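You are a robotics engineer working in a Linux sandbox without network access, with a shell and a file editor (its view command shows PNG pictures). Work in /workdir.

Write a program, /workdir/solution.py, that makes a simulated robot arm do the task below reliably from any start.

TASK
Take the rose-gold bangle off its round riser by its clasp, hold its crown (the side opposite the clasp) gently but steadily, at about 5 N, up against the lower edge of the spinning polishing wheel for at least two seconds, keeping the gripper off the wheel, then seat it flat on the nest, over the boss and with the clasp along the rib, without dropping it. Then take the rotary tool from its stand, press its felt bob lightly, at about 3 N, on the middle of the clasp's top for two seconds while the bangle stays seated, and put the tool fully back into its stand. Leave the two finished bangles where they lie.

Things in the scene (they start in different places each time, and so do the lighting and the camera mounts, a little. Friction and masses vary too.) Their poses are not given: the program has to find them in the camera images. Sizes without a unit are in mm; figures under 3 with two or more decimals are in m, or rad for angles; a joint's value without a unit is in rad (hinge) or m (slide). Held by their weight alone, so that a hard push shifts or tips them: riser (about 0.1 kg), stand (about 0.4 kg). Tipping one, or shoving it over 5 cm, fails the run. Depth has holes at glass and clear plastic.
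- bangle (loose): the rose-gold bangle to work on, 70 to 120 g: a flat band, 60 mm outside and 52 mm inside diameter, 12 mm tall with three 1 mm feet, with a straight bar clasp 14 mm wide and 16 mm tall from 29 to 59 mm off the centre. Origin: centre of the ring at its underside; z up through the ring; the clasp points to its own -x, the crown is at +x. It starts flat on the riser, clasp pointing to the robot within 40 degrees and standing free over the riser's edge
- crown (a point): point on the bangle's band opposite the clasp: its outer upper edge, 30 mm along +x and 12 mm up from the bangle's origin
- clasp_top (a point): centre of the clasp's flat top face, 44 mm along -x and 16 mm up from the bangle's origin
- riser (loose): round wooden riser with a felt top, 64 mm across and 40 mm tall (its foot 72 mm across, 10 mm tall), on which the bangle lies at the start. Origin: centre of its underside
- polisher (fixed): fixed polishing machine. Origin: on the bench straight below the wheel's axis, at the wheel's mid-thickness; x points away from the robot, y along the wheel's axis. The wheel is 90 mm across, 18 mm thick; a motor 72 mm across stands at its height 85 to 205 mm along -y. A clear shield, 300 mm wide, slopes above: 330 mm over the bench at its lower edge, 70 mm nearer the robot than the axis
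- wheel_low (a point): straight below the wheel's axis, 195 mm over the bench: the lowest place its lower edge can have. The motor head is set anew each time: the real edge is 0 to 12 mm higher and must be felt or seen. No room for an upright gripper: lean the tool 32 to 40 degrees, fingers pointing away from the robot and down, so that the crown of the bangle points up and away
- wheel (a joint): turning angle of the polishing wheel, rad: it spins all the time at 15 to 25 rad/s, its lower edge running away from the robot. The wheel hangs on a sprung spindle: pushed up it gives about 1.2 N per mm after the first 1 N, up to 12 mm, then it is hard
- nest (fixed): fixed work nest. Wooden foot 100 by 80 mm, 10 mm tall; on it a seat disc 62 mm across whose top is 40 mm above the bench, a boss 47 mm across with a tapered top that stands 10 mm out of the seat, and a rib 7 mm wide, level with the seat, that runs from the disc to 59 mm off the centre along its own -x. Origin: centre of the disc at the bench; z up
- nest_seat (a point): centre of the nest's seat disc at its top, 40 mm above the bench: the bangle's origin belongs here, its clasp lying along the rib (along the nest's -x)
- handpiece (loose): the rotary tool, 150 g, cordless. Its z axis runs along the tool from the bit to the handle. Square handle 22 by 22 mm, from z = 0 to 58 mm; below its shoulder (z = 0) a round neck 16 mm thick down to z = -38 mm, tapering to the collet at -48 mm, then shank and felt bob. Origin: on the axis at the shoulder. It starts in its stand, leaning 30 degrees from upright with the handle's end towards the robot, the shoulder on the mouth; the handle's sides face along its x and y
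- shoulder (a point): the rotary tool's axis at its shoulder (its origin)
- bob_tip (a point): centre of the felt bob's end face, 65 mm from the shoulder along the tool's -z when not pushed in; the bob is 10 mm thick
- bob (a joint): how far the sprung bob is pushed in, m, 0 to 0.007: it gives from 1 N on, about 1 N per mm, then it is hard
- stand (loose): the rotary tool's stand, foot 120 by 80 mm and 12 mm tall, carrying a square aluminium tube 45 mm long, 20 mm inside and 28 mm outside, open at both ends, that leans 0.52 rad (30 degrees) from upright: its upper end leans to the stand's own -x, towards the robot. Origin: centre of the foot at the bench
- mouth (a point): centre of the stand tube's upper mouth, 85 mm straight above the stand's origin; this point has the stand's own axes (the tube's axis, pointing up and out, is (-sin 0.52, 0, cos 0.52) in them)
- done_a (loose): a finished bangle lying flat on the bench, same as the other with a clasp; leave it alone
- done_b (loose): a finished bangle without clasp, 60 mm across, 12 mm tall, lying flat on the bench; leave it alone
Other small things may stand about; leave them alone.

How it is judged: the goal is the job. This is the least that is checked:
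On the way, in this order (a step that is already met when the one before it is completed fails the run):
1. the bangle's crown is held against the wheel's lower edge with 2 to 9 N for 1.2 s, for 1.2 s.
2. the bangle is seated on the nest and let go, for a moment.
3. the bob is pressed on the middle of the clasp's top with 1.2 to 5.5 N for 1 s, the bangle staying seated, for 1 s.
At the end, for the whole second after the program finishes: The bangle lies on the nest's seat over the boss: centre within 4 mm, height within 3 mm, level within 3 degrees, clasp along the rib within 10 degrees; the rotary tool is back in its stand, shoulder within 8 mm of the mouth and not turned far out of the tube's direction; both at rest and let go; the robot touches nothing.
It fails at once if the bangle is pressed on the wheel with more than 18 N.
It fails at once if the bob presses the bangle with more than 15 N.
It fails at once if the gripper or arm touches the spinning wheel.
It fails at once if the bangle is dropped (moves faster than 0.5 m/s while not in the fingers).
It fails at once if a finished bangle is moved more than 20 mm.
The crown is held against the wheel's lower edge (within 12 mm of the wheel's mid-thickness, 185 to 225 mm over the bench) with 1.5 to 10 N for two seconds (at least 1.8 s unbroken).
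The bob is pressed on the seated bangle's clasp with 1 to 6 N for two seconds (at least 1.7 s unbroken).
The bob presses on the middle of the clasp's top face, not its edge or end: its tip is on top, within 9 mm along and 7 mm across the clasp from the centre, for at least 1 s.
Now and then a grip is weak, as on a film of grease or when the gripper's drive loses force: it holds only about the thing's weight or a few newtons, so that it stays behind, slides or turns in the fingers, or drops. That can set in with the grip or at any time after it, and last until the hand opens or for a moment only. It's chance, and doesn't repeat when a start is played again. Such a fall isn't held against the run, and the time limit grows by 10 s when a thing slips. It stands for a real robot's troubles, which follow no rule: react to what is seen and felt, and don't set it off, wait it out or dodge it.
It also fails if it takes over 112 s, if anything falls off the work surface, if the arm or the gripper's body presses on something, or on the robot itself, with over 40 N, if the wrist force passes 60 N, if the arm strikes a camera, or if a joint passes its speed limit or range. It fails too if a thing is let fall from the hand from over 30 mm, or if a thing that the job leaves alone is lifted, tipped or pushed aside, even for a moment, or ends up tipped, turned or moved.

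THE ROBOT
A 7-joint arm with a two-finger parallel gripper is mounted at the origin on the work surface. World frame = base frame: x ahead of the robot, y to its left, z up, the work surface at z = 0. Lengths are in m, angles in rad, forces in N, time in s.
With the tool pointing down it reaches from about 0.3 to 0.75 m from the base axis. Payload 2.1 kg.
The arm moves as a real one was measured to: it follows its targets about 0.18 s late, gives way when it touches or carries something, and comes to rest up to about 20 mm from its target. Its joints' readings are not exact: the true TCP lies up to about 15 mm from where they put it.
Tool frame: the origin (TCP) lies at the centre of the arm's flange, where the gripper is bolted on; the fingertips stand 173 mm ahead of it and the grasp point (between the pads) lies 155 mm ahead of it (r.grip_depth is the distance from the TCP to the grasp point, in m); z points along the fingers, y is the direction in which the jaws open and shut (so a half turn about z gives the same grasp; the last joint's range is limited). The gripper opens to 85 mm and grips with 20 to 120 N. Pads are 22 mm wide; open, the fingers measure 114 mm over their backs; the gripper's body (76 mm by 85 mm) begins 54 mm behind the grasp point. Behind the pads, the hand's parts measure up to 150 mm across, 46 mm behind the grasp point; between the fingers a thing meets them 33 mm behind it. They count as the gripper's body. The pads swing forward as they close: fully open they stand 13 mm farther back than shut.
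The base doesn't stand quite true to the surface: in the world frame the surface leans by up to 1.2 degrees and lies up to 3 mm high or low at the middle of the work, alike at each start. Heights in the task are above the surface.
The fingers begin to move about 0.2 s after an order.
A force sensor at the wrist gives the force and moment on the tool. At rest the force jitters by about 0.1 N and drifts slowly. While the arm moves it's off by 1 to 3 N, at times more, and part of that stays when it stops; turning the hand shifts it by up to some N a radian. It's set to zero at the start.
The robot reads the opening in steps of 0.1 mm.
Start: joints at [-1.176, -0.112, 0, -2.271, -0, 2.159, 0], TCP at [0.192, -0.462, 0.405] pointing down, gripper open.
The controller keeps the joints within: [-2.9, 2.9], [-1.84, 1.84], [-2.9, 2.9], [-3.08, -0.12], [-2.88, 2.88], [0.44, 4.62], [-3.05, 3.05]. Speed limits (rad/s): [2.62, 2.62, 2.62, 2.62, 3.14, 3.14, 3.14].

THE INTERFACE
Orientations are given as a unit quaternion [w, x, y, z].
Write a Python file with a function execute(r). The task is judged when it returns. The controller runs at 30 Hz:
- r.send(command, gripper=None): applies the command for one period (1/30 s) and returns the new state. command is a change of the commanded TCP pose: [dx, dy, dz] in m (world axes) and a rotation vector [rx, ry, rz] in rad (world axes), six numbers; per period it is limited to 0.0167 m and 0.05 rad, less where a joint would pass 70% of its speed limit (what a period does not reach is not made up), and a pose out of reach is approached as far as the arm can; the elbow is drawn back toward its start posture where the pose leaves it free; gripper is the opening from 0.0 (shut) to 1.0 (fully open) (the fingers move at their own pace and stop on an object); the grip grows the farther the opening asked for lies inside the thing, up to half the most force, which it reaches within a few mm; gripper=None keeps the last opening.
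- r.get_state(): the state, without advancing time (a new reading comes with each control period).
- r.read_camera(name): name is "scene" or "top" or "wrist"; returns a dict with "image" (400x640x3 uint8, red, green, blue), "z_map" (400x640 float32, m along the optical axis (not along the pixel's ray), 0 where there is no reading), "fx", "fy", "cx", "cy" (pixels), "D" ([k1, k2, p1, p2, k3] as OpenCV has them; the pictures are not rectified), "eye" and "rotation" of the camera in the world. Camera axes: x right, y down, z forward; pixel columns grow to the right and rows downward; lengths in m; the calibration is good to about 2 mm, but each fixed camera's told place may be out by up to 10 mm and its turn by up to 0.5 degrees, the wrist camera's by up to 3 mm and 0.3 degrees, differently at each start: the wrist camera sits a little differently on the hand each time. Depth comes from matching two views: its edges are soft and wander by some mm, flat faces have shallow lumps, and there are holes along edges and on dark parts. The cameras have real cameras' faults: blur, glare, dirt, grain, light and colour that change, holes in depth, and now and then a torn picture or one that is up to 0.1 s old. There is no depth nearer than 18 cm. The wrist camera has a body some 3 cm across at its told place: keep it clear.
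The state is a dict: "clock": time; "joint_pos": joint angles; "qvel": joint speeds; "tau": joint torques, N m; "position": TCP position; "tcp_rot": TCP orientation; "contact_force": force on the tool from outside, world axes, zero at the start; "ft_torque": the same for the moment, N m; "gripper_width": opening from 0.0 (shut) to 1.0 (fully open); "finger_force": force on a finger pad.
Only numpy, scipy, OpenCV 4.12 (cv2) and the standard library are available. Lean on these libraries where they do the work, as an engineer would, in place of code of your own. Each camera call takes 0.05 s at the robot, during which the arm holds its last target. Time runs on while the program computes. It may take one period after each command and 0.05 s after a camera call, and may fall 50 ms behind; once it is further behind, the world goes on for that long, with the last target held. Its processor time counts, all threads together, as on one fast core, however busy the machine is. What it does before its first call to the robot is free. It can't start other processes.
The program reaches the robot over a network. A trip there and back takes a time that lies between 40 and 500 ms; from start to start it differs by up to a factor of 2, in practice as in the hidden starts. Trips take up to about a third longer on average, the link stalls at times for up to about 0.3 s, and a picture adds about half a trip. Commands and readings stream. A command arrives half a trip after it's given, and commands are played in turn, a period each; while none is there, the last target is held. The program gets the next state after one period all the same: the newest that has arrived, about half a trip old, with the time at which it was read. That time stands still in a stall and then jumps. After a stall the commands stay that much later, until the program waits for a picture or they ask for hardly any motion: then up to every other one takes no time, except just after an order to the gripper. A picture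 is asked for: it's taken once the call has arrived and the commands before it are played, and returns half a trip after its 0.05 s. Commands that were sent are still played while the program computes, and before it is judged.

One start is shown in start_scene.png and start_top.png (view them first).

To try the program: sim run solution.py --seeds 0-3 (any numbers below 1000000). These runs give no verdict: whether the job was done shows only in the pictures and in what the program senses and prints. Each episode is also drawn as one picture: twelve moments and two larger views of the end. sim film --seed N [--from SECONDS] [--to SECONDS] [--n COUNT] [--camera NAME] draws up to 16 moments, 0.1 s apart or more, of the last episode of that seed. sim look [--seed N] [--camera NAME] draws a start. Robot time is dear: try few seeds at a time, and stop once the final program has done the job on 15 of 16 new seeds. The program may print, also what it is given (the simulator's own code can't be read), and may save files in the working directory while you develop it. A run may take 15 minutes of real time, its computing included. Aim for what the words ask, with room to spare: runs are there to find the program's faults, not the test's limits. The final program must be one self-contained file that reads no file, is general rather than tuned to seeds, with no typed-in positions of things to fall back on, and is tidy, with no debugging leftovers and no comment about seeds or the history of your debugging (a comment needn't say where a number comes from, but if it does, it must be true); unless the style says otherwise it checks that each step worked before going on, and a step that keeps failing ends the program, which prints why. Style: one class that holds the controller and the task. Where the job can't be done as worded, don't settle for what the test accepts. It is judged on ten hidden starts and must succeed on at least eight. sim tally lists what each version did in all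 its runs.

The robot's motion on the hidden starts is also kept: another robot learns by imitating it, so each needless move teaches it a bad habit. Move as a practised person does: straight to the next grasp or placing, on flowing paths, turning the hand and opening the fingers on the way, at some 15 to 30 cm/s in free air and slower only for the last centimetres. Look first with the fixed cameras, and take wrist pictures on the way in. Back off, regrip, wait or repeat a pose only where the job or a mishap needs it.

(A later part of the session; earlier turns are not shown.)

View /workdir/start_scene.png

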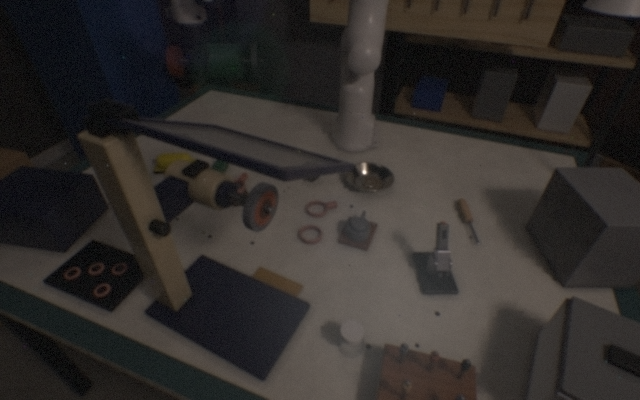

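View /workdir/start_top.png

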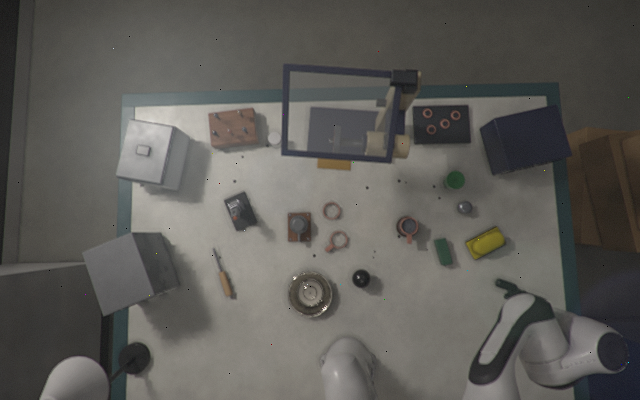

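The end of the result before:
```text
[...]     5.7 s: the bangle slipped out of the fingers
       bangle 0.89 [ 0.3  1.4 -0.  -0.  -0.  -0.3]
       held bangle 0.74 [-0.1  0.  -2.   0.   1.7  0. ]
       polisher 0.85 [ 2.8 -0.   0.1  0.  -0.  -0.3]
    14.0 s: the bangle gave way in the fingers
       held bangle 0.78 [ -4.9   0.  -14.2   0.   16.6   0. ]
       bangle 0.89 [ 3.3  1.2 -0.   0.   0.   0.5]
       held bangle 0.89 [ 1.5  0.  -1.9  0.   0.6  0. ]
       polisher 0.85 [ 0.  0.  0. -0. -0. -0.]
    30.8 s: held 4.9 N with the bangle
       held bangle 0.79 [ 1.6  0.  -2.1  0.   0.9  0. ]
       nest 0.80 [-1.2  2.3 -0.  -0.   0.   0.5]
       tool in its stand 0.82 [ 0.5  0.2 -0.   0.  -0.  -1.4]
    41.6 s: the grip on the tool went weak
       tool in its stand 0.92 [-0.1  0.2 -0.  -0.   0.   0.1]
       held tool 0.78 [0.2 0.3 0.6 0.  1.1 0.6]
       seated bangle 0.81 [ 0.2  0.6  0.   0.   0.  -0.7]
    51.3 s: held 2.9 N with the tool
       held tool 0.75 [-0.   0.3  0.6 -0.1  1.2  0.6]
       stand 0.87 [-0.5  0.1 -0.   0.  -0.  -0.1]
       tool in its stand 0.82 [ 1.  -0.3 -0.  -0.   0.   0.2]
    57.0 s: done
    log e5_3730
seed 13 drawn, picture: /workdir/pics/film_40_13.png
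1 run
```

```bash
cd /workdir && wc -l solution.py && sed -n 1,520p solution.py
```

```bash
cd /workdir && sed -n 521,1100p solution.py
```

```text
1033 solution.py
"""Polish a bangle's crown on the wheel, seat it on the nest and buff its clasp with the rotary tool."""
from collections import deque
from types import SimpleNamespace

import cv2
import numpy as np
from scipy.interpolate import BSpline
from scipy.spatial.transform import Rotation

MM, DEG, DT = 1e-3, np.pi / 180, 1 / 30
UP = np.array([0.0, 0.0, 1.0])


# ---------------------------------------------------------------- poses (4 x 4 matrices)

def turn(axis, angle):
    return Rotation.from_euler(axis, angle).as_matrix()


def pose(p=(0, 0, 0), R=np.eye(3)):
    T = np.eye(4)
    T[:3, :3], T[:3, 3] = R, p
    return T


def at(x, y, z, R=np.eye(3)):
    """Pose from a place given in mm."""
    return pose(np.array([x, y, z]) * MM, R)


def from_quat(p, q):
    return pose(p, Rotation.from_quat(q, scalar_first=True).as_matrix())


def apply(T, points):
    return np.asarray(points) @ T[:3, :3].T + T[:3, 3]


def moved(T, step):
    """T shifted and turned about its own origin by six numbers in world axes."""
    return pose(T[:3, 3] + step[:3], cv2.Rodrigues(np.asarray(step[3:], float))[0] @ T[:3, :3])


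def shifted(T, shift):
    return pose(T[:3, 3] + shift, T[:3, :3])


def offset(A, B):
    """The step that takes B to A."""
    return np.r_[A[:3, 3] - B[:3, 3], Rotation.from_matrix(A[:3, :3] @ B[:3, :3].T).as_rotvec()]


def distance(A, B):
    return np.linalg.norm(A[:3, 3] - B[:3, 3])


def pitched(T, point, angle):
    """T turned about its own y axis through one of its own points."""
    return T @ pose(point, turn("y", angle)) @ pose(-np.asarray(point))


def pitch(T):
    """How far T's x axis points below the xy plane."""
    return np.arctan2(-T[2, 0], T[0, 0])


def heading(T):
    return np.arctan2(T[1, 0], T[0, 0])


def laid_on(bench, T, height=0.0):
    """T's place and heading, set level at a height over the bench."""
    x, y, _ = apply(inv(bench), T[:3, 3])
    return bench @ pose([x, y, height], turn("z", heading(T)))


inv = np.linalg.inv
DOWN = np.diag([1.0, -1.0, -1.0])


def leaning(angle):
    """Hand orientation with the fingers pointing down and, by the angle, along +x."""
    return turn("y", -angle) @ DOWN


def between_pads(T):
    """A thing's pose in the hand, once the closing jaws have centred and squared it."""
    return pose(T[:3, 3] * [1, 0, 1], turn("y", pitch(T)) @ DOWN)


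# ---------------------------------------------------------------- the arm

LINKS = [pose(R=turn("x", twist * np.pi / 2)) @ pose([a, 0, d]) for a, d, twist in [
    (0, 0.333, 0), (0, 0, -1), (0, 0.316, 1), (0.0825, 0, 1), (-0.0825, 0.384, -1), (0, 0, 1), (0.088, 0.107, 1)]]
# The servo's spring, damper and mass, each as a part at the joints and a part at the flange, its dry friction
# and the torque it lacks against gravity: all fitted to logged moves.
STIFFNESS = np.diag([43.0, 31, 53, 24, 35, 26, 10]), np.diag([400.0, 400, 400, 16, 16, 16])
DAMPING = np.diag([5.0, 7, 6.5, 5, 3.6, 2.4, 1]), np.diag([35.0, 35, 35, 2, 2, 2])
INERTIA = np.diag([0.18, 0.63, 0.13, 0.13, 0.09, 0.09, 0.04]), np.diag([4.2, 4.2, 4.2, 0, 0, 0])
FRICTION = np.array([0.38, 1.0, 0.67, 0.9, 0.76, 0.52, 0.46])
SAG = np.array([0, 0.76, 0, -0.87, 0.1, -0.44, 0]), np.array([0, 0, 4.2, 0, 0, 0])
# True joint angle minus its reading, fitted to wrist pictures of the bench from many postures.
READING_ERROR = np.array([0.07, 0.04, 0.26, -0.39, 1.47, -0.75, 0.0]) * DEG
ELBOW_PULL = np.array([0, 1, 1, 1, 1, 1, 0]) * 0.5 * DT
LEVER = np.array([1, 1, 1, 0.22, 0.22, 0.22])    # weighs turning (rad) against travel (m)
FULL_OPENING = 85                                # mm


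def kinematics(q):
    """Flange pose and its Jacobian."""
    T, frames = np.eye(4), []
    for link, c, s in zip(LINKS, np.cos(q), np.sin(q)):
        T = T @ link @ np.array([[c, -s, 0, 0], [s, c, 0, 0], [0, 0, 1, 0], [0, 0, 0, 1]])
        frames.append(T)
    axes, origins = np.array(frames)[:, :3, 2], np.array(frames)[:, :3, 3]
    return T, np.vstack([np.cross(axes, T[:3, 3] - origins).T, axes.T])


# ---------------------------------------------------------------- pictures

def as_view(shot):
    K = np.array([[shot["fx"], 0, shot["cx"]], [0, shot["fy"], shot["cy"]], [0, 0, 1]])
    return SimpleNamespace(image=shot["image"], depth=shot["z_map"], K=K, D=np.asarray(shot["D"], float),
                           T=from_quat(shot["eye"], shot["rotation"]), screens=[])


def project(view, points):
    p = (points - view.T[:3, 3]) @ view.T[:3, :3]
    z = np.maximum(p[..., 2], 0.01)
    x, y = p[..., 0] / z, p[..., 1] / z
    k1, k2, p1, p2, k3 = view.D
    r2 = np.minimum(x * x + y * y, 1.5)
    k = 1 + r2 * (k1 + r2 * (k2 + r2 * k3))
    u = x * k + 2 * p1 * x * y + p2 * (r2 + 2 * x * x)
    v = y * k + 2 * p2 * x * y + p1 * (r2 + 2 * y * y)
    return np.stack([u * view.K[0, 0] + view.K[0, 2], v * view.K[1, 1] + view.K[1, 2]], -1)


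def cloud(view, stride=1):
    v, u = (index * stride for index in np.nonzero(view.depth[::stride, ::stride]))
    rays = cv2.undistortPoints(np.stack([u, v], -1).astype(np.float32)[:, None], view.K, view.D)[:, 0]
    return apply(view.T, np.c_[rays, np.ones(len(u))] * view.depth[v, u, None])


def sample(image, uv):
    return cv2.remap(image, uv.astype(np.float32), None, cv2.INTER_LINEAR)


def fit_plane(points, bands):
    """z = a x + b y + c, refitted to the points within ever narrower bands. Gives (a, b, c) and those points."""
    A = np.c_[points[:, :2], np.ones(len(points))]
    keep = np.ones(len(points), bool)
    for band in bands:
        w = np.linalg.lstsq(A[keep], points[keep, 2], rcond=None)[0]
        keep = abs(A @ w - points[:, 2]) < band * MM
    return w, points[keep]


def bench_frame(points):
    """The work surface as this camera sees it."""
    low = points[(abs(points[:, 2]) < 0.035) & (np.hypot(points[:, 0], points[:, 1]) < 0.85)]
    counts, levels = np.histogram(low[:, 2], 35, (-0.035, 0.035))
    low = low[abs(low[:, 2] - levels[counts.argmax()] - MM) < 8 * MM]
    (a, b, c), _ = fit_plane(low[::max(1, len(low) // 5000)], [5, 3, 2.5, 2.5])
    return pose([0, 0, c], Rotation.from_rotvec([b, -a, 0]).as_matrix())


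# ---------------------------------------------------------------- rough poses from the top camera

CELL = 3 * MM
ALL_ROUND = np.arange(-180, 180, 12) * DEG
GRID = np.mgrid[0.2:0.8:CELL, -0.52:0.52:CELL]


def within(x, y, x0, x1, half_width):
    return (x > x0) & (x < x1) & (abs(y) < half_width)


# A plan gives, over a thing's own x and y in mm, its heights and where (and how high) it is red or dark.
def bangle_plan(x, y):
    r, clasp = np.hypot(x, y), within(x, y, -59, -29, 7)
    return dict(red=(clasp | (abs(r - 28) < 3), 52), dark=(clasp * 0.5 + (r < 33), 40),
                height=np.maximum(clasp * 52, (r < 32) * 44))


def lying_bangle_plan(x, y):
    return dict(red=(bangle_plan(x, y)["red"][0], 14))


def nest_plan(x, y):
    foot, seat = within(x, y, -58, 42, 40), (np.hypot(x, y) < 31) | within(x, y, -59, 0, 3.5)
    return dict(red=(foot & ~seat, 20), dark=(foot, 10), height=foot * 10 + seat * 30 + (np.hypot(x, y) < 22) * 10)


def stand_plan(x, y):
    foot, tool = within(x, y, -60, 60, 40), within(x, y, -38, 32, 13)
    return dict(dark=(foot, 12), height=np.maximum(foot * 12, tool * np.minimum(105 - 1.5 * x, 135)))


def as_map(view):
    """Height map of the bench, in mm."""
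    points = cloud(view)
    bench = bench_frame(points)
    points = apply(inv(bench), points)
    edges = [np.r_[axis, axis[-1] + CELL] - CELL / 2 for axis in (GRID[0][:, 0], GRID[1][0])]
    total, count = (cv2.GaussianBlur(np.histogram2d(*points.T[:2], edges, weights=w)[0].astype(np.float32), (0, 0), 1)
                    for w in (np.clip(points[:, 2] / MM, -5, 200), None))
    seen = (count > 0.1).astype(np.float32)
    return SimpleNamespace(view=view, bench=bench, points=points, seen=seen, height=seen * total / np.maximum(count, 0.1))


def map_layer(top, kind, height):
    """Redness or darkness of the picture, laid on the map at a height in mm."""
    plane = np.stack([*GRID, np.full_like(GRID[0], height * MM)], -1)
    rgb = sample(top.view.image, project(top.view, apply(top.bench, plane))).astype(np.float32)
    rgb /= np.median(rgb[::4, ::4].reshape(-1, 3), 0) + 1
    grey = rgb.mean(-1)
    if kind == "red":
        return np.clip((rgb[..., 0] - rgb[..., 1]) / (grey + 0.3), -0.1, 0.3)
    return -np.clip(grey, 0.4, 1.2)


def near(T, radius):
    return np.hypot(GRID[0] - T[0, 3], GRID[1] - T[1, 3]) < radius


def match_plan(top, plan, headings, taken=()):
    """Where on the map a plan fits best, away from the poses already taken, and how well (up to 1)."""
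    n = 26
    u, v = np.mgrid[-n:n + 1, -n:n + 1] * CELL / MM

    def correlate(layer, pattern, method=cv2.TM_CCORR):
        return cv2.matchTemplate(layer, cv2.GaussianBlur(pattern.astype(np.float32), (0, 0), 0.8), method)

    layers = {kind: map_layer(top, kind, spec[1]) for kind, spec in plan(u, v).items() if kind != "height"}
    barred = sum((near(T, 0.035) for T in taken), np.zeros(GRID[0].shape))[n:-n, n:-n]
    around = correlate(top.height ** 2, np.hypot(u, v) < 68)
    best = (-np.inf, None)
    for angle in headings:
        parts = plan(np.cos(angle) * u + np.sin(angle) * v, np.cos(angle) * v - np.sin(angle) * u)
        score = -3 * barred
        if "height" in parts:
            h = parts["height"].astype(float)
            score += 2 * correlate(top.height, h) / (around + correlate(top.seen, h * h) + 0.05 * (h * h).sum())
        for kind, layer in layers.items():
            score += correlate(layer, parts[kind][0], cv2.TM_CCOEFF_NORMED)
        i, j = np.unravel_index(score.argmax(), score.shape)
        if score[i, j] > best[0]:
            best = score[i, j], top.bench @ pose([*GRID[:, i + n, j + n], 0], turn("z", angle))
    return best[1], best[0] / len(parts)


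def find_polisher(top):
    """The polisher's pose from the sloping frame of its shield, or None."""
    p = top.points
    p = p[(abs(p[:, 2] - 0.39) < 0.07) & (p[:, 0] > 0.5) & (abs(p[:, 1]) < 0.35)]
    if len(p) < 300:
        return None
    (a, b, _), frame = fit_plane(p, [30, 15, 8, 6, 6])
    R = turn("z", np.arctan2(b, a))
    low, high = np.percentile(frame @ R, [1, 99], axis=0)
    if abs(high[1] - low[1] - 0.315) > 0.03:
        return None
    return top.bench @ pose(R=R) @ pose([low[0] + 0.069, high[1] - 0.144, 0])


def free_spot(top, wish, limit, taken):
    """A clear patch of bench near a wished place and short of an x limit, headed away from the robot."""
    busy = cv2.blur(top.height, (7, 7)) > 6
    for T in taken:
        busy |= near(T, 0.055)
    room = cv2.distanceTransform((~busy).astype(np.uint8), cv2.DIST_L2, 5) * CELL
    cost = np.hypot(GRID[0] - wish[0], GRID[1] - wish[1]) - 8 * np.minimum(room, 0.075)
    cost[(GRID[0] > limit) | (np.hypot(*GRID) < 0.42)] = np.inf
    x, y = GRID.reshape(2, -1)[:, cost.argmin()]
    return top.bench @ pose([x, y, 0], turn("z", np.arctan2(y, x)))


# ---------------------------------------------------------------- exact poses from edges in the wrist picture

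def wire(lines, T=np.eye(4), spacing=2.0):
    """A part that hides nothing: points along straight edges (mm), with their directions."""
    points, along = [], []
    for p, q in np.array(lines, float):
        n = max(1, round(np.linalg.norm(q - p) / spacing))
        points += [p + (q - p) * (i + 0.5) / n for i in range(n)]
        along += [(q - p) / np.linalg.norm(q - p)] * n
    return SimpleNamespace(solid=False, points=apply(T, np.reshape(points, (-1, 3)) * MM),
                           along=np.reshape(along, (-1, 3)) @ T[:3, :3].T)


def prism(corners, z0, z1, T=np.eye(4), drawn=True, spacing=2.0):
    """A convex outline (mm, anticlockwise) drawn out from z0 to z1: its faces, and points along its edges."""
    a = np.array(corners, float)
    b = np.roll(a, -1, 0)
    out = (b - a)[:, ::-1] * [1, -1] / np.linalg.norm(b - a, axis=1)[:, None]
    lines = [(np.r_[p, z], np.r_[q, z]) for z in {z0, z1} for p, q in zip(a, b)]
    if len(a) == 4 and z1 > z0:
        lines += [(np.r_[p, z0], np.r_[p, z1]) for p in a]
    part = wire(lines if drawn else [], T, spacing)
    part.solid = z1 > z0
    part.normals = np.r_[np.c_[out, np.zeros(len(a))], [UP, -UP]] @ T[:3, :3].T
    part.levels = np.r_[(out * a).sum(1), z1, -z0] * MM + part.normals @ T[:3, 3]
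    return part


def block(x0, x1, y0, y1, z0, z1, **options):
    y0, y1 = sorted([y0, y1])
    return prism([(x0, y0), (x1, y0), (x1, y1), (x0, y1)], z0, z1, **options)


def disc(radius, z0, z1, **options):
    a = np.linspace(0, 2 * np.pi, max(28, int(2.5 * radius)), endpoint=False)
    return prism(np.c_[np.cos(a), np.sin(a)] * radius, z0, z1, **options)


def hidden_by(part, points, eye):
    gap = part.levels - 0.3 * MM - points @ part.normals.T
    rate = (eye - points) @ part.normals.T
    t = gap / np.where(rate == 0, 1e-12, rate)
    return np.where(rate < 0, t, 0).max(1).clip(0) < np.where(rate >= 0, t, 1).min(1)


def add_edges(view):
    """Structure tensor of brightness and colour, so that edges count alike in light and in shadow."""
    red, green, blue = cv2.split(cv2.GaussianBlur(view.image.astype(np.float32), (0, 0), 0.9))
    grey = (red + green + blue) / 3
    grey += 0.15 * float(grey.mean()) + 3
    channels = [np.log(grey), 2.5 * (red - green) / grey, 1.5 * (green - blue) / grey]
    slopes = [[cv2.Sobel(c, cv2.CV_32F, *d, scale=1 / 8) for d in ((1, 0), (0, 1))] for c in channels]
    view.tensor = cv2.merge([sum(g[i] * g[j] for g in slopes) for i, j in ((0, 0), (0, 1), (1, 1))])
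    view.faint = 0.02 + 1.5 * float(np.sqrt(np.median(view.tensor[::4, ::4, 0])))


def edge_strength(view, uv, normal):
    """0 to 1: how clearly an edge with this normal runs through each picture point."""
    xx, xy, yy = cv2.split(sample(view.tensor, uv))
    nx, ny = np.moveaxis(normal.astype(np.float32), -1, 0)
    s = np.sqrt(np.maximum(xx * (3 * nx * nx - 2) + xy * (6 * nx * ny) + yy * (3 * ny * ny - 2), 0))
    return s / (s + view.faint)


def visible_edges(view, model, T):
    points, along = np.vstack([part.points for part in model]), np.vstack([part.along for part in model])
    uv = project(view, apply(T, points))
    keep = ((uv > 4) & (uv < np.array(view.depth.shape[::-1]) - 5)).all(1)
    for parts, frame in [(model, T), *view.screens]:
        local, eye = apply(inv(frame) @ T, points), apply(inv(frame), view.T[:3, 3])
        for part in parts:
            if part.solid:
                keep[keep] = ~hidden_by(part, local[keep], eye)
    return points[keep], along[keep]


def outline(view, points, along, T):
    uv = project(view, apply(T, points))
    d = project(view, apply(T, points + along * MM)) - uv
    return uv, d[:, ::-1] * [1, -1] / (np.linalg.norm(d, axis=1, keepdims=True) + 1e-9)


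def nudged(T, step):
    """T shifted (mm) and turned (degrees) in its own axes."""
    return T @ moved(np.eye(4), step * np.repeat([MM, DEG], 3))


def search_edges(view, model, T, reach, grain):
    """The pose whose edges show best, on a grid about T. Reach is in mm and degrees; grain is one of each."""
    points, along = visible_edges(view, model, T)
    if len(points) < 12:
        return T
    points, along = (a[::1 + len(a) // 150] for a in (points, along))
    axes = [np.arange(-round(r / s), round(r / s) + 1) * s for r, s in zip(reach, np.repeat(grain, 3))]
    shifts, spins = (np.stack(np.meshgrid(*half), -1).reshape(-1, 3) for half in (axes[:3], axes[3:]))
    flow = project(view, apply(T, points) + shifts[:, None] * MM @ T[:3, :3].T) - project(view, apply(T, points))
    flow = flow.astype(np.float32)
    best = (-1, None)
    for spin in spins:
        uv, normal = outline(view, points, along, nudged(T, np.r_[0, 0, 0, spin]))
        score = edge_strength(view, flow + uv.astype(np.float32), normal).mean(1)
        if score.max() > best[0]:
            best = score.max(), np.r_[shifts[score.argmax()], spin]
    return nudged(T, best[1])


def evidence(view, model, T):
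    """Grows with each of the model's edge points that shows, and falls with each that should and does not."""
    points, along = visible_edges(view, model, T)
    if len(points) < 12:
        return -np.inf
    uv, normal = outline(view, points, along, T)
    return float((edge_strength(view, uv[None], normal[None]) - 0.3).sum() / np.sqrt(len(points)))


def fit_edges(view, model, T, spread):
    """Pull the model on to the picture's edges; spread says how far T may be out (mm, degrees).

    Gives the pose and the share of the model's visible edges that were found."""
    x, spread = np.zeros(6), np.asarray(spread, float)
    for reach in (5, 4, 3, 2.5, 2.5):
        now = nudged(T, x * spread)
        points, along = visible_edges(view, model, now)
        if len(points) < 12:
            return T, 0.0
        uv, normal = outline(view, points, along, now)
        steps = np.arange(-reach, reach + 0.1, 0.25)
        s = edge_strength(view, uv[:, None] + steps[:, None] * normal[:, None], normal[:, None])
        k = (s / (1 - s) * np.exp(-0.5 * (steps / reach) ** 2)).argmax(1)
        clear = s[np.arange(len(k)), k] * (k > 0) * (k < len(steps) - 1)
        J = np.stack([((project(view, apply(nudged(T, (x + 0.01 * e) * spread), points)) - uv) * normal).sum(1) / 0.01
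                      for e in np.eye(6)], 1)
        dx = np.zeros(6)
        for scale in (reach, reach / 2, 0.8, 0.8):
            w = clear ** 2 / (1 + ((steps[k] - J @ dx) / scale) ** 2)
            dx = np.linalg.solve(J.T * w @ J + np.eye(6), J.T * w @ steps[k] - x)
        x += dx
    return nudged(T, x * spread), float(np.mean((clear > 0.4) & (abs(steps[k] - J @ dx) < 1.2)))


# ---------------------------------------------------------------- the things, in mm

TUBE = at(0, 0, 85, turn("y", -0.52))
BANGLE = [block(-58.8, -29.2, -6.8, 6.8, 0.5, 15.8, spacing=1.5),
          *(disc(radius, z, z) for radius in (25.8, 29.6) for z in (1, 12)),
          *(block(26.2, 28.9, -6.5, 6.5, 1, 12, T=pose(R=turn("z", k * np.pi / 7)), drawn=False) for k in range(14))]
NEST = [block(-57.6, 41.6, -39.6, 39.6, 0.5, 9.6), disc(30.8, 10, 39.8), block(-59, -30, -3.5, 3.5, 10, 40),
        disc(20, 50, 50), *(disc(4, 11, 11, T=at(x, y, 0)) for x in (-50, 34) for y in (-32, 32))]
POLISHER = [block(0, 180, -200, 100, 0, 12, spacing=5), block(-44, 0, -60, 60, 0, 2)]
STAND = [block(-59.4, 58.6, -39.4, 39.4, 0.5, 11.5, spacing=3), block(-14, 14, -19, 19, -70, -0.5, T=TUBE, drawn=False)]
EMPTY_STAND = STAND + [block(-half, half, -half, half, 0, 0, T=TUBE, spacing=1) for half in (10, 14)]
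RESTING = TUBE @ at(-2, 0, 0, turn("y", -DEG))     # the tool in its stand lies on the tube's lower wall


def handle(T=np.eye(4)):
    """The handle with its end button and its label."""
    return [block(-10.3, 10.3, -10.3, 10.3, 0.7, 57.3, T=T, spacing=3), disc(6, 58, 60.5, T=T),
            block(24, 44, -5, 5, 0, 0, T=T @ at(-11.2, 0, 0, turn("y", -np.pi / 2)), spacing=1)]


HANDLE = handle()
TOOL = HANDLE + [disc(8, -38, 0), disc(5, -65, -56)]
FULL_STAND = STAND + handle(RESTING)
PADS = [block(122, 155.6, side * 44, side * 49.1, 0, 0, T=at(-11, 0, 0, turn("y", -np.pi / 2)), spacing=1)
        for side in (-1, 1)]


def fingers(opening):
    """Blocks in the flange's frame that cover what the fingers hide from the wrist camera."""
    half, tip = opening * 42.5, 171 - 13 * opening ** 2.3
    return [part for side in (-1, 1) for part in (
        block(-12, 12, side * (half + 1), side * (half + 14), tip - 50, tip, drawn=False),
        block(-18, 18, side * (half + 3), side * 70, 60, tip - 42, drawn=False))]


def upside_down(view, T):
    """Whether a bangle seen on the bench at T fits better lying on its clasp's top and its crown."""
    over = search_edges(view, BANGLE, T @ at(0, 0, 14, turn("y", 3 * DEG) @ DOWN), [3, 3, 0, 0, 0, 0], [1, 1])
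    over, _ = fit_edges(view, BANGLE, over, [3, 3, 0.1, 0, 0, 3])
    return evidence(view, BANGLE, over) > evidence(view, BANGLE, T)


CROWN = np.array([30, 0, 12]) * MM
UNDER_CROWN = np.array([30, 0, 0]) * MM
BOB_TIP = np.array([0, 0, -65]) * MM
CLASP_TOP = at(-44, 0, 16)
SEAT = at(0, 0, 40)
WHEEL_LEAN = 36 * DEG

# How each thing is held: its width and weight, the hand's pose on it, the point of the hand it turns about if it slips,
# and the turns (degrees) that a slip can give it.
# The fingertips end just above the clasp's underside, clear of the rib. On the tool the hand leans 10 degrees
# less than the tube does, which keeps the wrist away from its singular posture.
BANGLE_HOLD = SimpleNamespace(name="bangle", model=BANGLE, width=14, weight=0.95, grasp=at(-47, 0, 19.5, DOWN),
                              pivot=np.array([0, 0, 11]) * MM, turns=range(-16, 130, 12))
TOOL_HOLD = SimpleNamespace(name="tool", model=TOOL, width=22, weight=1.5, grasp=at(0, 0, 35, leaning(-10 * DEG)),
                            pivot=np.zeros(3), turns=range(-24, 37, 12))


class Mishap(Exception):
    """A step went wrong in a way that another try may mend."""


class Failure(Exception):
    """The job cannot go on."""


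class BangleFinisher:
    """The arm's controller and the job. Poses of the hand are poses of the grasp point."""

    def __init__(self, robot):
        self.robot = robot
        self.state = robot.get_state()
        self.to_flange = pose([0, 0, -robot.grip_depth])
        self.home = self.target = self.hand
        self.command = self.reading
        self.posture = self.state["joint_pos"] + READING_ERROR
        self.joints = deque([self.posture] * 5, maxlen=5)
        self.targets = deque([self.target] * 40, maxlen=40)
        self.forces = deque([np.zeros(3)] * 30, maxlen=30)
        self.trim, self.drag, self.load = np.zeros(6), np.zeros(7), np.zeros(6)
        self.opening, self.speed = FULL_OPENING, 0.0
        self.delay = 14.0          # periods from a target to the state that shows it
        self.touching = 0          # periods for which contact may still show in the state
        self.hold = None           # what is in the fingers
        self.held = None           # its pose in the hand
        self.polished = self.seated = self.buffed = False

    # ------------------------------------------------------------ readings

    @property
    def reading(self):
        return from_quat(self.state["position"], self.state["tcp_rot"])

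    @property
    def hand(self):
        return kinematics(self.state["joint_pos"] + READING_ERROR)[0] @ inv(self.to_flange)

    @property
    def width(self):
        return self.state["gripper_width"] * FULL_OPENING
```

```text
    @property
    def weak(self):
        return self.state["finger_force"] < 45

    @property
    def pace(self):
        return np.linalg.norm(kinematics(self.state["joint_pos"])[1][:3] @ self.state["qvel"])

    def force(self, periods=3):
        return np.mean(list(self.forces)[-periods:], 0)

    # ------------------------------------------------------------ servo

    def tick(self, target=None, contact=False):
        """One control period towards a hand pose, leading the arm by what friction, lag and weight hold it back."""
        if target is not None:
            self.target = target
        self.targets.append(self.target)
        self.touching = round(self.delay) + 8 if contact else max(self.touching - 1, 0)
        if not self.touching:
            self.update_trim()

        q = self.joints
        flange, J = kinematics(q[-1])
        back = J.T @ inv(J @ J.T + 1e-4 * np.eye(6))
        q.append(q[-1] + back @ offset(moved(self.target, self.trim) @ self.to_flange, flange)
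                 + (np.eye(7) - back @ J) @ (ELBOW_PULL * (self.posture - q[-1])))
        rate, gain = (q[3] - q[1]) / (2 * DT), (q[4] - 2 * q[2] + q[0]) / (2 * DT) ** 2
        self.drag = np.clip(self.drag + np.clip((q[3] - q[2]) / 0.0006, -0.7, 0.7), -1, 1)
        K, D, M = (joints + J.T @ hand @ J for joints, hand in (STIFFNESS, DAMPING, INERTIA))
        weight = UP * (self.hold.weight if self.hold else 0.0)
        carried = np.r_[weight, np.cross(self.target[:3, 3] - flange[:3, 3], weight)]
        torque = FRICTION * self.drag + D @ rate + M @ gain + SAG[0] + J.T @ (SAG[1] + carried + self.load)

        change = offset(kinematics(q[2] + np.linalg.solve(K, torque) - READING_ERROR)[0], self.command)
        change /= max(1, np.linalg.norm(change[:3]) / 0.0165, np.linalg.norm(change[3:]) / 0.049)
        self.command = moved(self.command, change)
        self.state = self.robot.send(change, self.opening / FULL_OPENING)
        self.forces.append(np.array(self.state["contact_force"]))
        if self.hold and self.width < self.hold.width / 2:
            lost, self.hold = self.hold, None
            raise Mishap(f"the {lost.name} slipped out of the fingers")

    def update_trim(self):
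        """Integrate the error against the earlier target that the state answers to, and learn how old that is."""
        hand, ages = self.hand, round(self.delay) + np.arange(-4, 5)
        past = [self.targets[-age] for age in ages]
        nearest = np.argmin([np.linalg.norm((T - hand)[:3] * [0.15, 0.15, 0.15, 1]) for T in past])
        pace = np.linalg.norm(offset(past[0], past[-1]) * LEVER) / (8 * DT)
        if pace > 0.12:
            self.delay = np.clip(self.delay + 0.1 * (ages[nearest] - self.delay), 7, 26)
        error = np.clip(offset(past[nearest], hand) * LEVER, -5 * MM, 5 * MM) / LEVER
        self.trim += error * 0.3 / self.delay / (1 + (pace / 0.12) ** 2)
        self.trim *= 1 - pace * DT / 0.2    # what was learnt in one place does not hold far from it

    def wait(self, seconds, contact=False):
        self.speed = 0.0
        for _ in range(round(seconds / DT)):
            self.tick(contact=contact)

    def brake(self):
        step = offset(self.targets[-1], self.targets[-2])
        self.load = np.zeros(6)
        for share in np.linspace(0.9, 0, 2 + int(np.linalg.norm(step * LEVER) / MM)):
            self.tick(moved(self.target, step * share), contact=True)
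        self.speed = 0.0

    def move(self, *poses, speed=0.27, arrive=0.0, contact=False, until=None):
        """Sweep past the first poses, rounding them off, to the last, and reach it at the speed `arrive`.

        Stops short, and gives True, as soon as `until()` holds."""
        start = self.target
        corners = np.array([offset(T, start) for T in (start, *poses)])
        degree = min(2, len(poses))
        knots = np.r_[[0] * degree, np.linspace(0, 1, len(corners) - degree + 1), [1] * degree]
        path = BSpline(knots, corners, degree)(np.linspace(0, 1, 200))
        way = np.r_[0, np.cumsum(np.linalg.norm(np.diff(path, axis=0) * LEVER, axis=1))]
        done = 0.0
        while done < way[-1] - arrive * DT / 2:
            braking = np.sqrt(arrive ** 2 + 2 * 0.45 * max(way[-1] - done - self.speed * DT / 2, 0))
            self.speed = max(min(speed, self.speed + 0.7 * DT, braking), 0.005)
            done += self.speed * DT
            self.tick(moved(start, np.array([np.interp(done, way, column) for column in path.T])), contact)
            if until and until():
                self.speed = 0.0
                return True
        self.speed = arrive
        return False

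    def resisted(self, direction, threshold):
        """A test for more force against a direction than at the last picture. Fast moves spoil the reading."""
        return lambda: (self.force_at_rest - self.force()) @ direction > threshold and self.pace < 0.07

    def ease(self, direction):
        """Take the push off a contact without leaving it."""
        ahead = (self.target - self.hand)[:3, 3] @ direction
        self.move(shifted(self.target, -direction * max(ahead - 1.5 * MM, 0)), speed=0.06, contact=True)

    def feel(self, direction, end, speed):
        """Creep towards a pose until something resists. Gives the force reading just before that."""
        start, calm = self.target, 0
        reach = (end - start)[:3, 3] @ direction
        knocked = self.resisted(direction, 3.5)
        for n in range(1, round(reach / speed / DT + self.delay)):
            self.tick(shifted(start, direction * min(reach, n * speed * DT)))
            calm = calm + 1 if self.pace < 2 * speed else 0
            if calm >= 17:    # the reading takes some periods to recover from a fast move
                zero = np.median(list(self.forces)[-min(calm - 5, 28):-5], 0)
                if (zero - self.force(5)) @ direction > 0.85:
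                    return zero
            if calm >= 4 and knocked():
                return self.force_at_rest
        raise Mishap(f"the {self.hold.name} met nothing")

    def keep_pressing(self, point, direction, zero, force, spring, speed):
        """Build up a force on a sprung thing (N/m) and hold it for over 2 s. Gives False if nothing is there."""
        start, touch, effort, since = self.target, self.hand, 0.0, None
        arm = apply(start @ self.held, point) - (start @ self.to_flange)[:3, 3]
        unseen = deque([300 * speed * DT] * round(self.delay), maxlen=round(self.delay))    # force still on its way
        for n in range(round(7 / DT)):
            felt = (zero - self.force()) @ direction
            if n == 8 and felt < 0.7:
                return False
            lack = force - felt - sum(unseen)
            unseen.append(np.clip(0.13 * lack, -0.3, 0.2) if abs(lack) > 0.05 * force else 0.0)
            effort += unseen[-1]
            self.load = effort * np.r_[direction, np.cross(arm, direction)]
            self.tick(shifted(start, direction * effort / spring), contact=True)
            if (self.hand - touch)[:3, 3] @ direction > force / spring + 7 * MM or effort > 2.5 * force:
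                raise Mishap(f"the {self.hold.name} gave way in the fingers")
            if abs(felt - force) > 0.25 * force:
                since = None
            elif since is None:
                since = self.state["clock"]
            elif self.state["clock"] - since > 2.1:
                print(f"{self.state['clock']:.1f} s: held {felt:.1f} N with the {self.hold.name}")
                return True
        raise Mishap("the force would not settle")

    def press(self, point, direction, force, spring, reach, speed):
        """Feel for a sprung thing with a point of what is held, at most so far ahead, and press on it."""
        end, pressed = shifted(self.target, direction * reach), False
        while not pressed:
            zero = self.feel(direction, end, speed)
            pressed = self.keep_pressing(point, direction, zero, force, spring, speed)
            self.load = np.zeros(6)

    def grip(self, hold, thing):
        self.opening = 0
        for _ in range(45):
            self.tick(contact=True)
            if not self.weak or self.width < hold.width / 2:
                break
        if abs(self.width - hold.width) > 3 or self.weak:
            self.release(hold.width + 26)
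            raise Mishap(f"no firm grip on the {hold.name}")
        self.hold, self.held = hold, between_pads(inv(self.hand) @ thing)

    def carry_off(self, *poses, **options):
        """The first move after gripping. If the grip goes weak before the thing has left its place, put it back."""
        start, name = self.target, self.hold.name
        if self.move(*poses, until=lambda: self.weak and distance(self.target, start) < 0.045, **options):
            self.brake()
            self.wait(self.delay * DT)
            self.move(start, speed=0.06, until=self.resisted(-UP, 3.5))
            self.release(self.hold.width + 26)
            raise Mishap(f"the grip on the {name} went weak")

    def release(self, opening, ease=None):
        narrow, self.hold, self.opening = self.width, None, opening
        if ease is not None:
            self.ease(ease)
        for _ in range(45):
            if self.width > narrow + 2:
                break
            self.tick(contact=True)

    # ------------------------------------------------------------ seeing

    def top_map(self):
        top = as_map(as_view(self.robot.read_camera("top")))
        self.state = self.robot.get_state()
        return top

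    def survey(self):
        """Rough poses of everything, from the top camera."""
        headings = np.arange(-48, 49, 8) * DEG
        for least in (0.72, 0.7, 0.65, 0.55):
            self.top = self.top_map()
            self.nest, nest_score = match_plan(self.top, nest_plan, headings)
            self.riser, bangle_score = match_plan(self.top, bangle_plan, headings, [self.nest])
            self.stand, stand_score = match_plan(self.top, stand_plan, headings, [self.nest, self.riser])
            self.polisher = find_polisher(self.top)
            if min(nest_score, bangle_score, stand_score) > least and self.polisher is not None:
                self.bangle = self.riser @ SEAT
                self.map_error = None
                return
        raise Failure("the top camera does not show the bangle, nest, stand and polisher")

    def calibrate(self):
        """Find how the wrist camera really sits on the hand, from where it sees the open pads."""
        for _ in range(3):
            view = as_view(self.robot.read_camera("wrist"))
            self.state = self.robot.get_state()
            add_edges(view)
            self.mount = self.told_mount = inv(self.reading) @ view.T
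            pads = search_edges(view, PADS, self.reading, [4.2, 4.2, 4.2, 0, 0, 0], [0.7, 1])
            pads, found = fit_edges(view, PADS, pads, [2, 2, 2, 0, 0, 0])
            if found > 0.7:
                self.mount = inv(pads) @ view.T
                return

    def look(self):
        """A wrist picture with its true pose and the bench as it shows there."""
        self.wait(0.13)
        view = as_view(self.robot.read_camera("wrist"))
        self.state = self.robot.get_state()
        view.hand = view.T @ inv(self.told_mount) @ inv(self.reading) @ self.hand
        view.T = view.hand @ self.to_flange @ self.mount
        view.screens = [(fingers(self.state["gripper_width"]), view.hand @ self.to_flange)]
        view.bench = bench_frame(cloud(view, 4))
        add_edges(view)
        self.targets.extend([self.target] * round(self.delay))
        self.force_at_rest = np.array(self.state["contact_force"])
        self.forces.extend([self.force_at_rest] * 3)
        return view

    def see_held(self, view):
        """Measure how the thing sits in the fingers. Gives whether it was made out."""
        hold = self.hold
        pivot = apply(inv(self.held), hold.pivot)

        def fit(guess, reach, grain):
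            rough = search_edges(view, hold.model, view.hand @ guess, reach, grain)
            return fit_edges(view, hold.model, rough, [1, 0.7, 1, 0.5, 2, 0.7])

        T, found = fit(self.held, [2, 1, 2, 0, 2, 0], [1, 1])
        if found < 0.62:
            guesses = [view.hand @ pitched(inv(hold.grasp), pivot, angle * DEG) for angle in hold.turns]
            rough = [search_edges(view, hold.model, guess, [12, 0, 18, 0, 6, 0], [1.5, 2]) for guess in guesses]
            rough.sort(key=lambda guess: -evidence(view, hold.model, guess))
            fits = [fit(inv(view.hand) @ guess, [1, 1, 1, 0, 1, 0], [1, 1]) for guess in rough[:3]] + [(T, found)]
            T, found = max(fits, key=lambda result: evidence(view, hold.model, result[0]))
        view.screens.append((hold.model, T))
        if found < 0.5:
            return False
        # One picture tells little of a small shift along the line of sight, so that part is not taken over.
        seen = apply(T, pivot)
        sight = (seen - view.T[:3, 3]) / np.linalg.norm(seen - view.T[:3, 3])
        deeper = (seen - apply(view.hand, hold.pivot)) @ sight
        self.held = inv(view.hand) @ shifted(T, -sight * deeper * (abs(deeper) < 6 * MM))
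        if hold is BANGLE_HOLD:
            self.held = between_pads(self.held)
        return True

    def locate(self, name, model, guess, reach, swing, height=0.0):
        """Look, and give the exact pose of a thing standing level near a guess (mm, degrees; height in m)."""
        for _ in range(3):
            view = self.look()
            if self.hold and not self.see_held(view):
                continue
            rough = search_edges(view, model, laid_on(view.bench, guess, height), [reach, reach, 0, 0, 0, swing], [1.5, 3])
            T, found = fit_edges(view, model, rough, [3, 3, 0.1, 0, 0, 3])
            if model is BANGLE and height == 0 and upside_down(view, T):
                raise Failure("the bangle fell upside down, and this program cannot turn it over")
            if found > 0.6:
                return T
            reach, swing = min(reach + 12, 45), swing + 3
        raise Mishap(f"the wrist camera does not make out the {name}")

    def check_hold(self, slide, twist):
        """The thing must sit within so many mm and degrees of how it should, in a firm grip."""
        wrong = self.hold.grasp @ self.held
        there = apply(wrong, apply(self.hold.grasp, self.hold.pivot)) - apply(self.hold.grasp, self.hold.pivot)
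        if np.linalg.norm(there) > slide * MM or abs(pitch(wrong)) > twist * DEG:
            raise Mishap(f"the {self.hold.name} has moved in the fingers")
        if self.weak:
            raise Mishap(f"the grip on the {self.hold.name} is weak")

    # ------------------------------------------------------------ the bangle

    def take_bangle(self):
        guess, self.bangle = self.find_fallen_bangle() if self.bangle is None else self.bangle, None
        height = SEAT[2, 3] if guess[2, 3] > 0.025 else 0.0
        self.opening = FULL_OPENING
        self.move(guess @ at(-40, -10, 95, DOWN), speed=0.3)
        self.bangle = self.locate("bangle", BANGLE, guess, 27, 12, height)
        if self.map_error is None:
            self.map_error = (self.bangle - self.riser)[:3, 3] * [1, 1, 0]
            self.polisher, self.nest, self.stand = (shifted(T, self.map_error) for T in (self.polisher, self.nest, self.stand))
        self.opening = 40
        grasp = self.bangle @ BANGLE_HOLD.grasp @ at(0, 0, -1 if height == 0 else 0)
        self.move(shifted(grasp, UP * 0.04), shifted(grasp, UP * 0.018), arrive=0.07)
        self.move(grasp, speed=0.07)
        self.grip(BANGLE_HOLD, self.bangle)

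    def under_wheel(self, back, height, lean):
        """Hand pose with the crown short of the wheel's axis and at a height (mm), leaning in the arm's own plane."""
        x, y, _ = self.polisher[:3, 3]
        frame = self.polisher @ pose(R=turn("z", np.arctan2(y, x) - heading(self.polisher)))
        return frame @ at(-back, 0, height, leaning(lean)) @ pose(-apply(self.held, CROWN))

    def lifted(self, height):
        """The present target, straight up at a height."""
        return shifted(self.target, UP * (height - self.target[2, 3]))

    def polish_crown(self):
        self.carry_off(self.lifted(0.13), self.under_wheel(110, 135, 12 * DEG), self.under_wheel(50, 150, 28 * DEG))
        self.polisher = self.locate("polisher", POLISHER, self.polisher, 18, 3)
        self.check_hold(slide=5, twist=6)
        self.move(self.under_wheel(3, 162, 35 * DEG), self.under_wheel(0, 184, WHEEL_LEAN), speed=0.15, arrive=0.016)
        self.press(CROWN, UP, 5.0, 1200, reach=0.034, speed=0.016)
        self.polished = True

    def way_out(self):
        """Poses to pass on leaving: down and back from under the wheel, or else straight up."""
        if self.target[2, 2] < -np.cos(24 * DEG):
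            return [self.lifted(max(self.target[2, 3], 0.13))]
        back = self.target[:3, 2] * [-1, -1, 0] / np.linalg.norm(self.target[:2, 2])
        low = self.lifted(min(self.target[2, 3], 0.122))
        upright = pose(R=turn("z", heading(low))) @ pose(R=leaning(18 * DEG))
        return [low, pose(low[:3, 3] + back * (np.hypot(*low[:2, 3]) - 0.55), upright[:3, :3])]

    def seat_bangle(self):
        way = self.way_out()
        for _ in range(3):
            self.move(*way, self.nest @ at(-15, -10, 122, DOWN))
            self.nest = self.locate("nest", NEST, self.nest, 18, 12)
            self.check_hold(slide=7, twist=12)
            seated = self.nest @ SEAT @ inv(self.held)
            stopped = self.resisted(-UP, 2.5)
            self.move(shifted(seated, UP * 0.04), shifted(seated, UP * 0.013), arrive=0.02)
            if self.move(shifted(seated, -UP * 0.018), speed=0.02, until=stopped):
                for _ in range(round(self.delay) + 6):
                    if self.hand[2, 3] - seated[2, 3] < 3 * MM:
                        self.release(40, ease=-UP)
                        self.bangle, self.seated = self.nest @ SEAT, True
                        return
                    self.tick(contact=True)
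            way = [self.lifted(0.11)]
        raise Mishap("the bangle does not go down on the seat")

    # ------------------------------------------------------------ the rotary tool

    @property
    def tube_axis(self):
        return (self.stand @ TUBE)[:3, 2]

    def see_tool_in_stand(self):
        self.opening = 50
        behind = self.stand @ RESTING @ at(0, 0, 72) @ TOOL_HOLD.grasp
        lined_up = distance(self.target, behind) < 0.09
        self.move(*([] if lined_up else [self.lifted(max(self.target[2, 3], 0.19))]), behind)
        self.stand = self.locate("tool in its stand", FULL_STAND, self.stand, 18, 12)

    def take_tool(self):
        self.see_tool_in_stand()
        tool, axis = self.stand @ RESTING, self.tube_axis
        grasp = tool @ TOOL_HOLD.grasp
        self.move(shifted(grasp, axis * 0.055), shifted(grasp, axis * 0.02), arrive=0.08)
        self.move(grasp, speed=0.08)
        self.grip(TOOL_HOLD, tool)
        self.carry_off(shifted(self.target, axis * 0.072), speed=0.14, arrive=0.14)

    def over_clasp(self, height):
        return self.bangle @ CLASP_TOP @ at(0, 0, height) @ pose(-BOB_TIP) @ inv(self.held)

    def buff_clasp(self):
        beside = shifted(self.over_clasp(48), self.bangle[:3, :3] @ [0.02, 0.045, 0])
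        self.move(shifted(self.target, self.tube_axis * 0.04), beside)
        self.bangle = self.locate("seated bangle", BANGLE, self.nest, 9, 12, SEAT[2, 3])
        if distance(self.bangle, self.nest @ SEAT) > 4.5 * MM or abs(heading(inv(self.nest) @ self.bangle)) > 8 * DEG:
            self.seated = False
            raise Mishap("the bangle is not square on the nest")
        self.check_hold(slide=14, twist=14)
        self.move(self.over_clasp(34), self.over_clasp(9), arrive=0.011)
        self.press(BOB_TIP, -UP, 3.0, 1000, reach=0.02, speed=0.011)
        self.buffed = True

    def in_tube(self, height, tilt=0.0):
        """Hand pose with the bob's tip on the tube's axis, at a height (mm) over the mouth."""
        return self.stand @ TUBE @ at(0, 0, height, turn("y", tilt)) @ pose(-BOB_TIP) @ inv(self.held)

    def insert_tool(self):
        """Slide the tool down the tube. The stand would slide under a push, so the shoulder is only set on the mouth."""
        stopped = self.resisted(-self.tube_axis, 2.5)
        tilt = pitch(inv(self.stand @ TUBE) @ self.hand @ self.held)
        if abs(tilt) > 4 * DEG:    # it has turned in the fingers: hook the bob into the mouth before lining it up
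            legs = [([self.in_tube(12, tilt), self.in_tube(-9, tilt)], 0.03, 0.0), ([self.in_tube(-12)], 0.06, 0.0)]
        else:
            legs = [([self.in_tube(12), self.in_tube(-6)], 0.05, 0.05)]
        legs += [([self.in_tube(-58)], 0.06, 0.03), ([self.in_tube(-64)], 0.03, 0.0)]
        for poses, speed, arrive in legs:
            if self.move(*poses, speed=speed, arrive=arrive, until=stopped):
                break
        for _ in range(round(self.delay) + 6):
            if (self.hand - self.in_tube(-65))[:3, 3] @ self.tube_axis < 7 * MM:
                self.release(50, ease=-self.tube_axis if stopped() else None)
                return True
            self.tick(contact=True)
        return False

    def return_tool(self):
        way = [self.lifted(max(self.target[2, 3], 0.215)), self.in_tube(45)]
        for _ in range(3):
            self.move(*way, self.in_tube(22))
            self.stand = self.locate("stand", EMPTY_STAND, self.stand, 9, 3)
            if self.insert_tool():
                return
            way = [shifted(self.target, self.tube_axis * ((self.in_tube(15) - self.target)[:3, 3] @ self.tube_axis))]
        raise Failure("the tool does not go into its stand")

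    # ------------------------------------------------------------ after a mishap

    def finished_bangles(self):
        found = []
        for _ in range(2):
            found.append(match_plan(self.top, lying_bangle_plan, ALL_ROUND, [self.riser, self.nest, *found])[0])
        return found

    def lay_bangle_down(self):
        """Put a bangle that hangs askew in the fingers flat on a free patch of the bench."""
        spot = free_spot(self.top, self.target[:2, 3], self.polisher[0, 3] - 0.16, self.finished_bangles())
        self.move(*self.way_out(), spot @ at(-25, 0, 120, DOWN))
        for loosen in (False, True):
            view = self.look()
            if not self.see_held(view) and not self.see_held(self.look()):
                raise Failure("the wrist camera does not make out the bangle in the fingers")
            spot = laid_on(view.bench, spot)
            droop = pitch(inv(spot) @ self.hand @ self.held)
            lean = droop if abs(droop) < 15 * DEG else 0.0
            flat = spot @ at(10, 0, 0)
            touching = pitched(flat, UNDER_CROWN, droop - lean) @ inv(self.held)
            stopped = self.resisted(-UP, 1.5)
            self.move(shifted(touching, UP * 0.012), arrive=0.02)
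            self.move(shifted(touching, -UP * 0.003), speed=0.02, until=stopped)
            if loosen:
                self.opening = BANGLE_HOLD.width - 0.27
                self.wait(0.5, contact=True)
            pivot = apply(inv(self.held), BANGLE_HOLD.pivot)
            arc = [pose(apply(pitched(flat, UNDER_CROWN, angle), pivot), touching[:3, :3]) @ pose(-BANGLE_HOLD.pivot)
                   for angle in np.linspace(droop - lean, 0, 7)[1:]]
            arc = [shifted(T, -UP * 0.003) for T in arc]
            jammed = self.resisted(-UP, 7.0)
            if not self.move(*arc, speed=0.06, contact=True, until=jammed) or loosen or self.hand[2, 3] < arc[-1][2, 3] + 0.012:
                break
            self.move(self.lifted(0.12))
        self.release(40, ease=-UP)
        self.bangle = flat

    def find_fallen_bangle(self):
        """Clear the top camera's view and find the bangle, telling it from the finished one by the first picture."""
        self.opening = FULL_OPENING
        self.move(*self.way_out(), self.home @ at(0, 0, 50), speed=0.3)
        self.wait(0.2)
        top, taken = self.top_map(), [self.nest, *self.finished_bangles()]
        for plan, support, least in ((bangle_plan, SEAT, 0.72), (lying_bangle_plan, np.eye(4), 0.55)):
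            T, score = match_plan(top, plan, ALL_ROUND, taken)
            if score > least:
                if self.map_error is not None:
                    T = shifted(T, self.map_error)
                if (inv(self.polisher) @ T @ CLASP_TOP)[0, 3] > -0.12:
                    raise Failure("the bangle fell under the wheel and shield, where an upright hand has no room")
                return T @ support
        raise Failure("the fallen bangle cannot be found")

    def recover(self):
        """Get what is in the fingers into a known place, or guess where a lost bangle has stayed."""
        self.brake()
        if self.hold is TOOL_HOLD:
            self.return_tool()
        elif self.hold is BANGLE_HOLD:
            self.lay_bangle_down()
        elif not self.seated and self.bangle is not None and distance(self.hand, self.bangle) > 0.13:
            self.bangle = self.nest @ SEAT if distance(self.hand, self.nest @ SEAT) < 0.08 else None

    # ------------------------------------------------------------ the job

    def finish(self):
        """Do the steps that are still open."""
        if not self.seated:
            self.take_bangle()
            if not self.polished:
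                self.polish_crown()
            self.seat_bangle()
        if not self.buffed:
            self.take_tool()
            self.buff_clasp()
            self.return_tool()
        self.see_tool_in_stand()

    def run(self):
        self.calibrate()
        self.survey()
        mishap = None
        for _ in range(6):
            try:
                if mishap:
                    self.recover()
                self.finish()
                print(f"{self.state['clock']:.1f} s: done")
                return
            except Mishap as trouble:
                mishap = trouble
                print(f"{self.state['clock']:.1f} s: {mishap}")
        raise Failure(f"too many mishaps, the last: {mishap}")


def execute(r):
    try:
        BangleFinisher(r).run()
    except Failure as failure:
        print(f"Stopped: {failure}")
```

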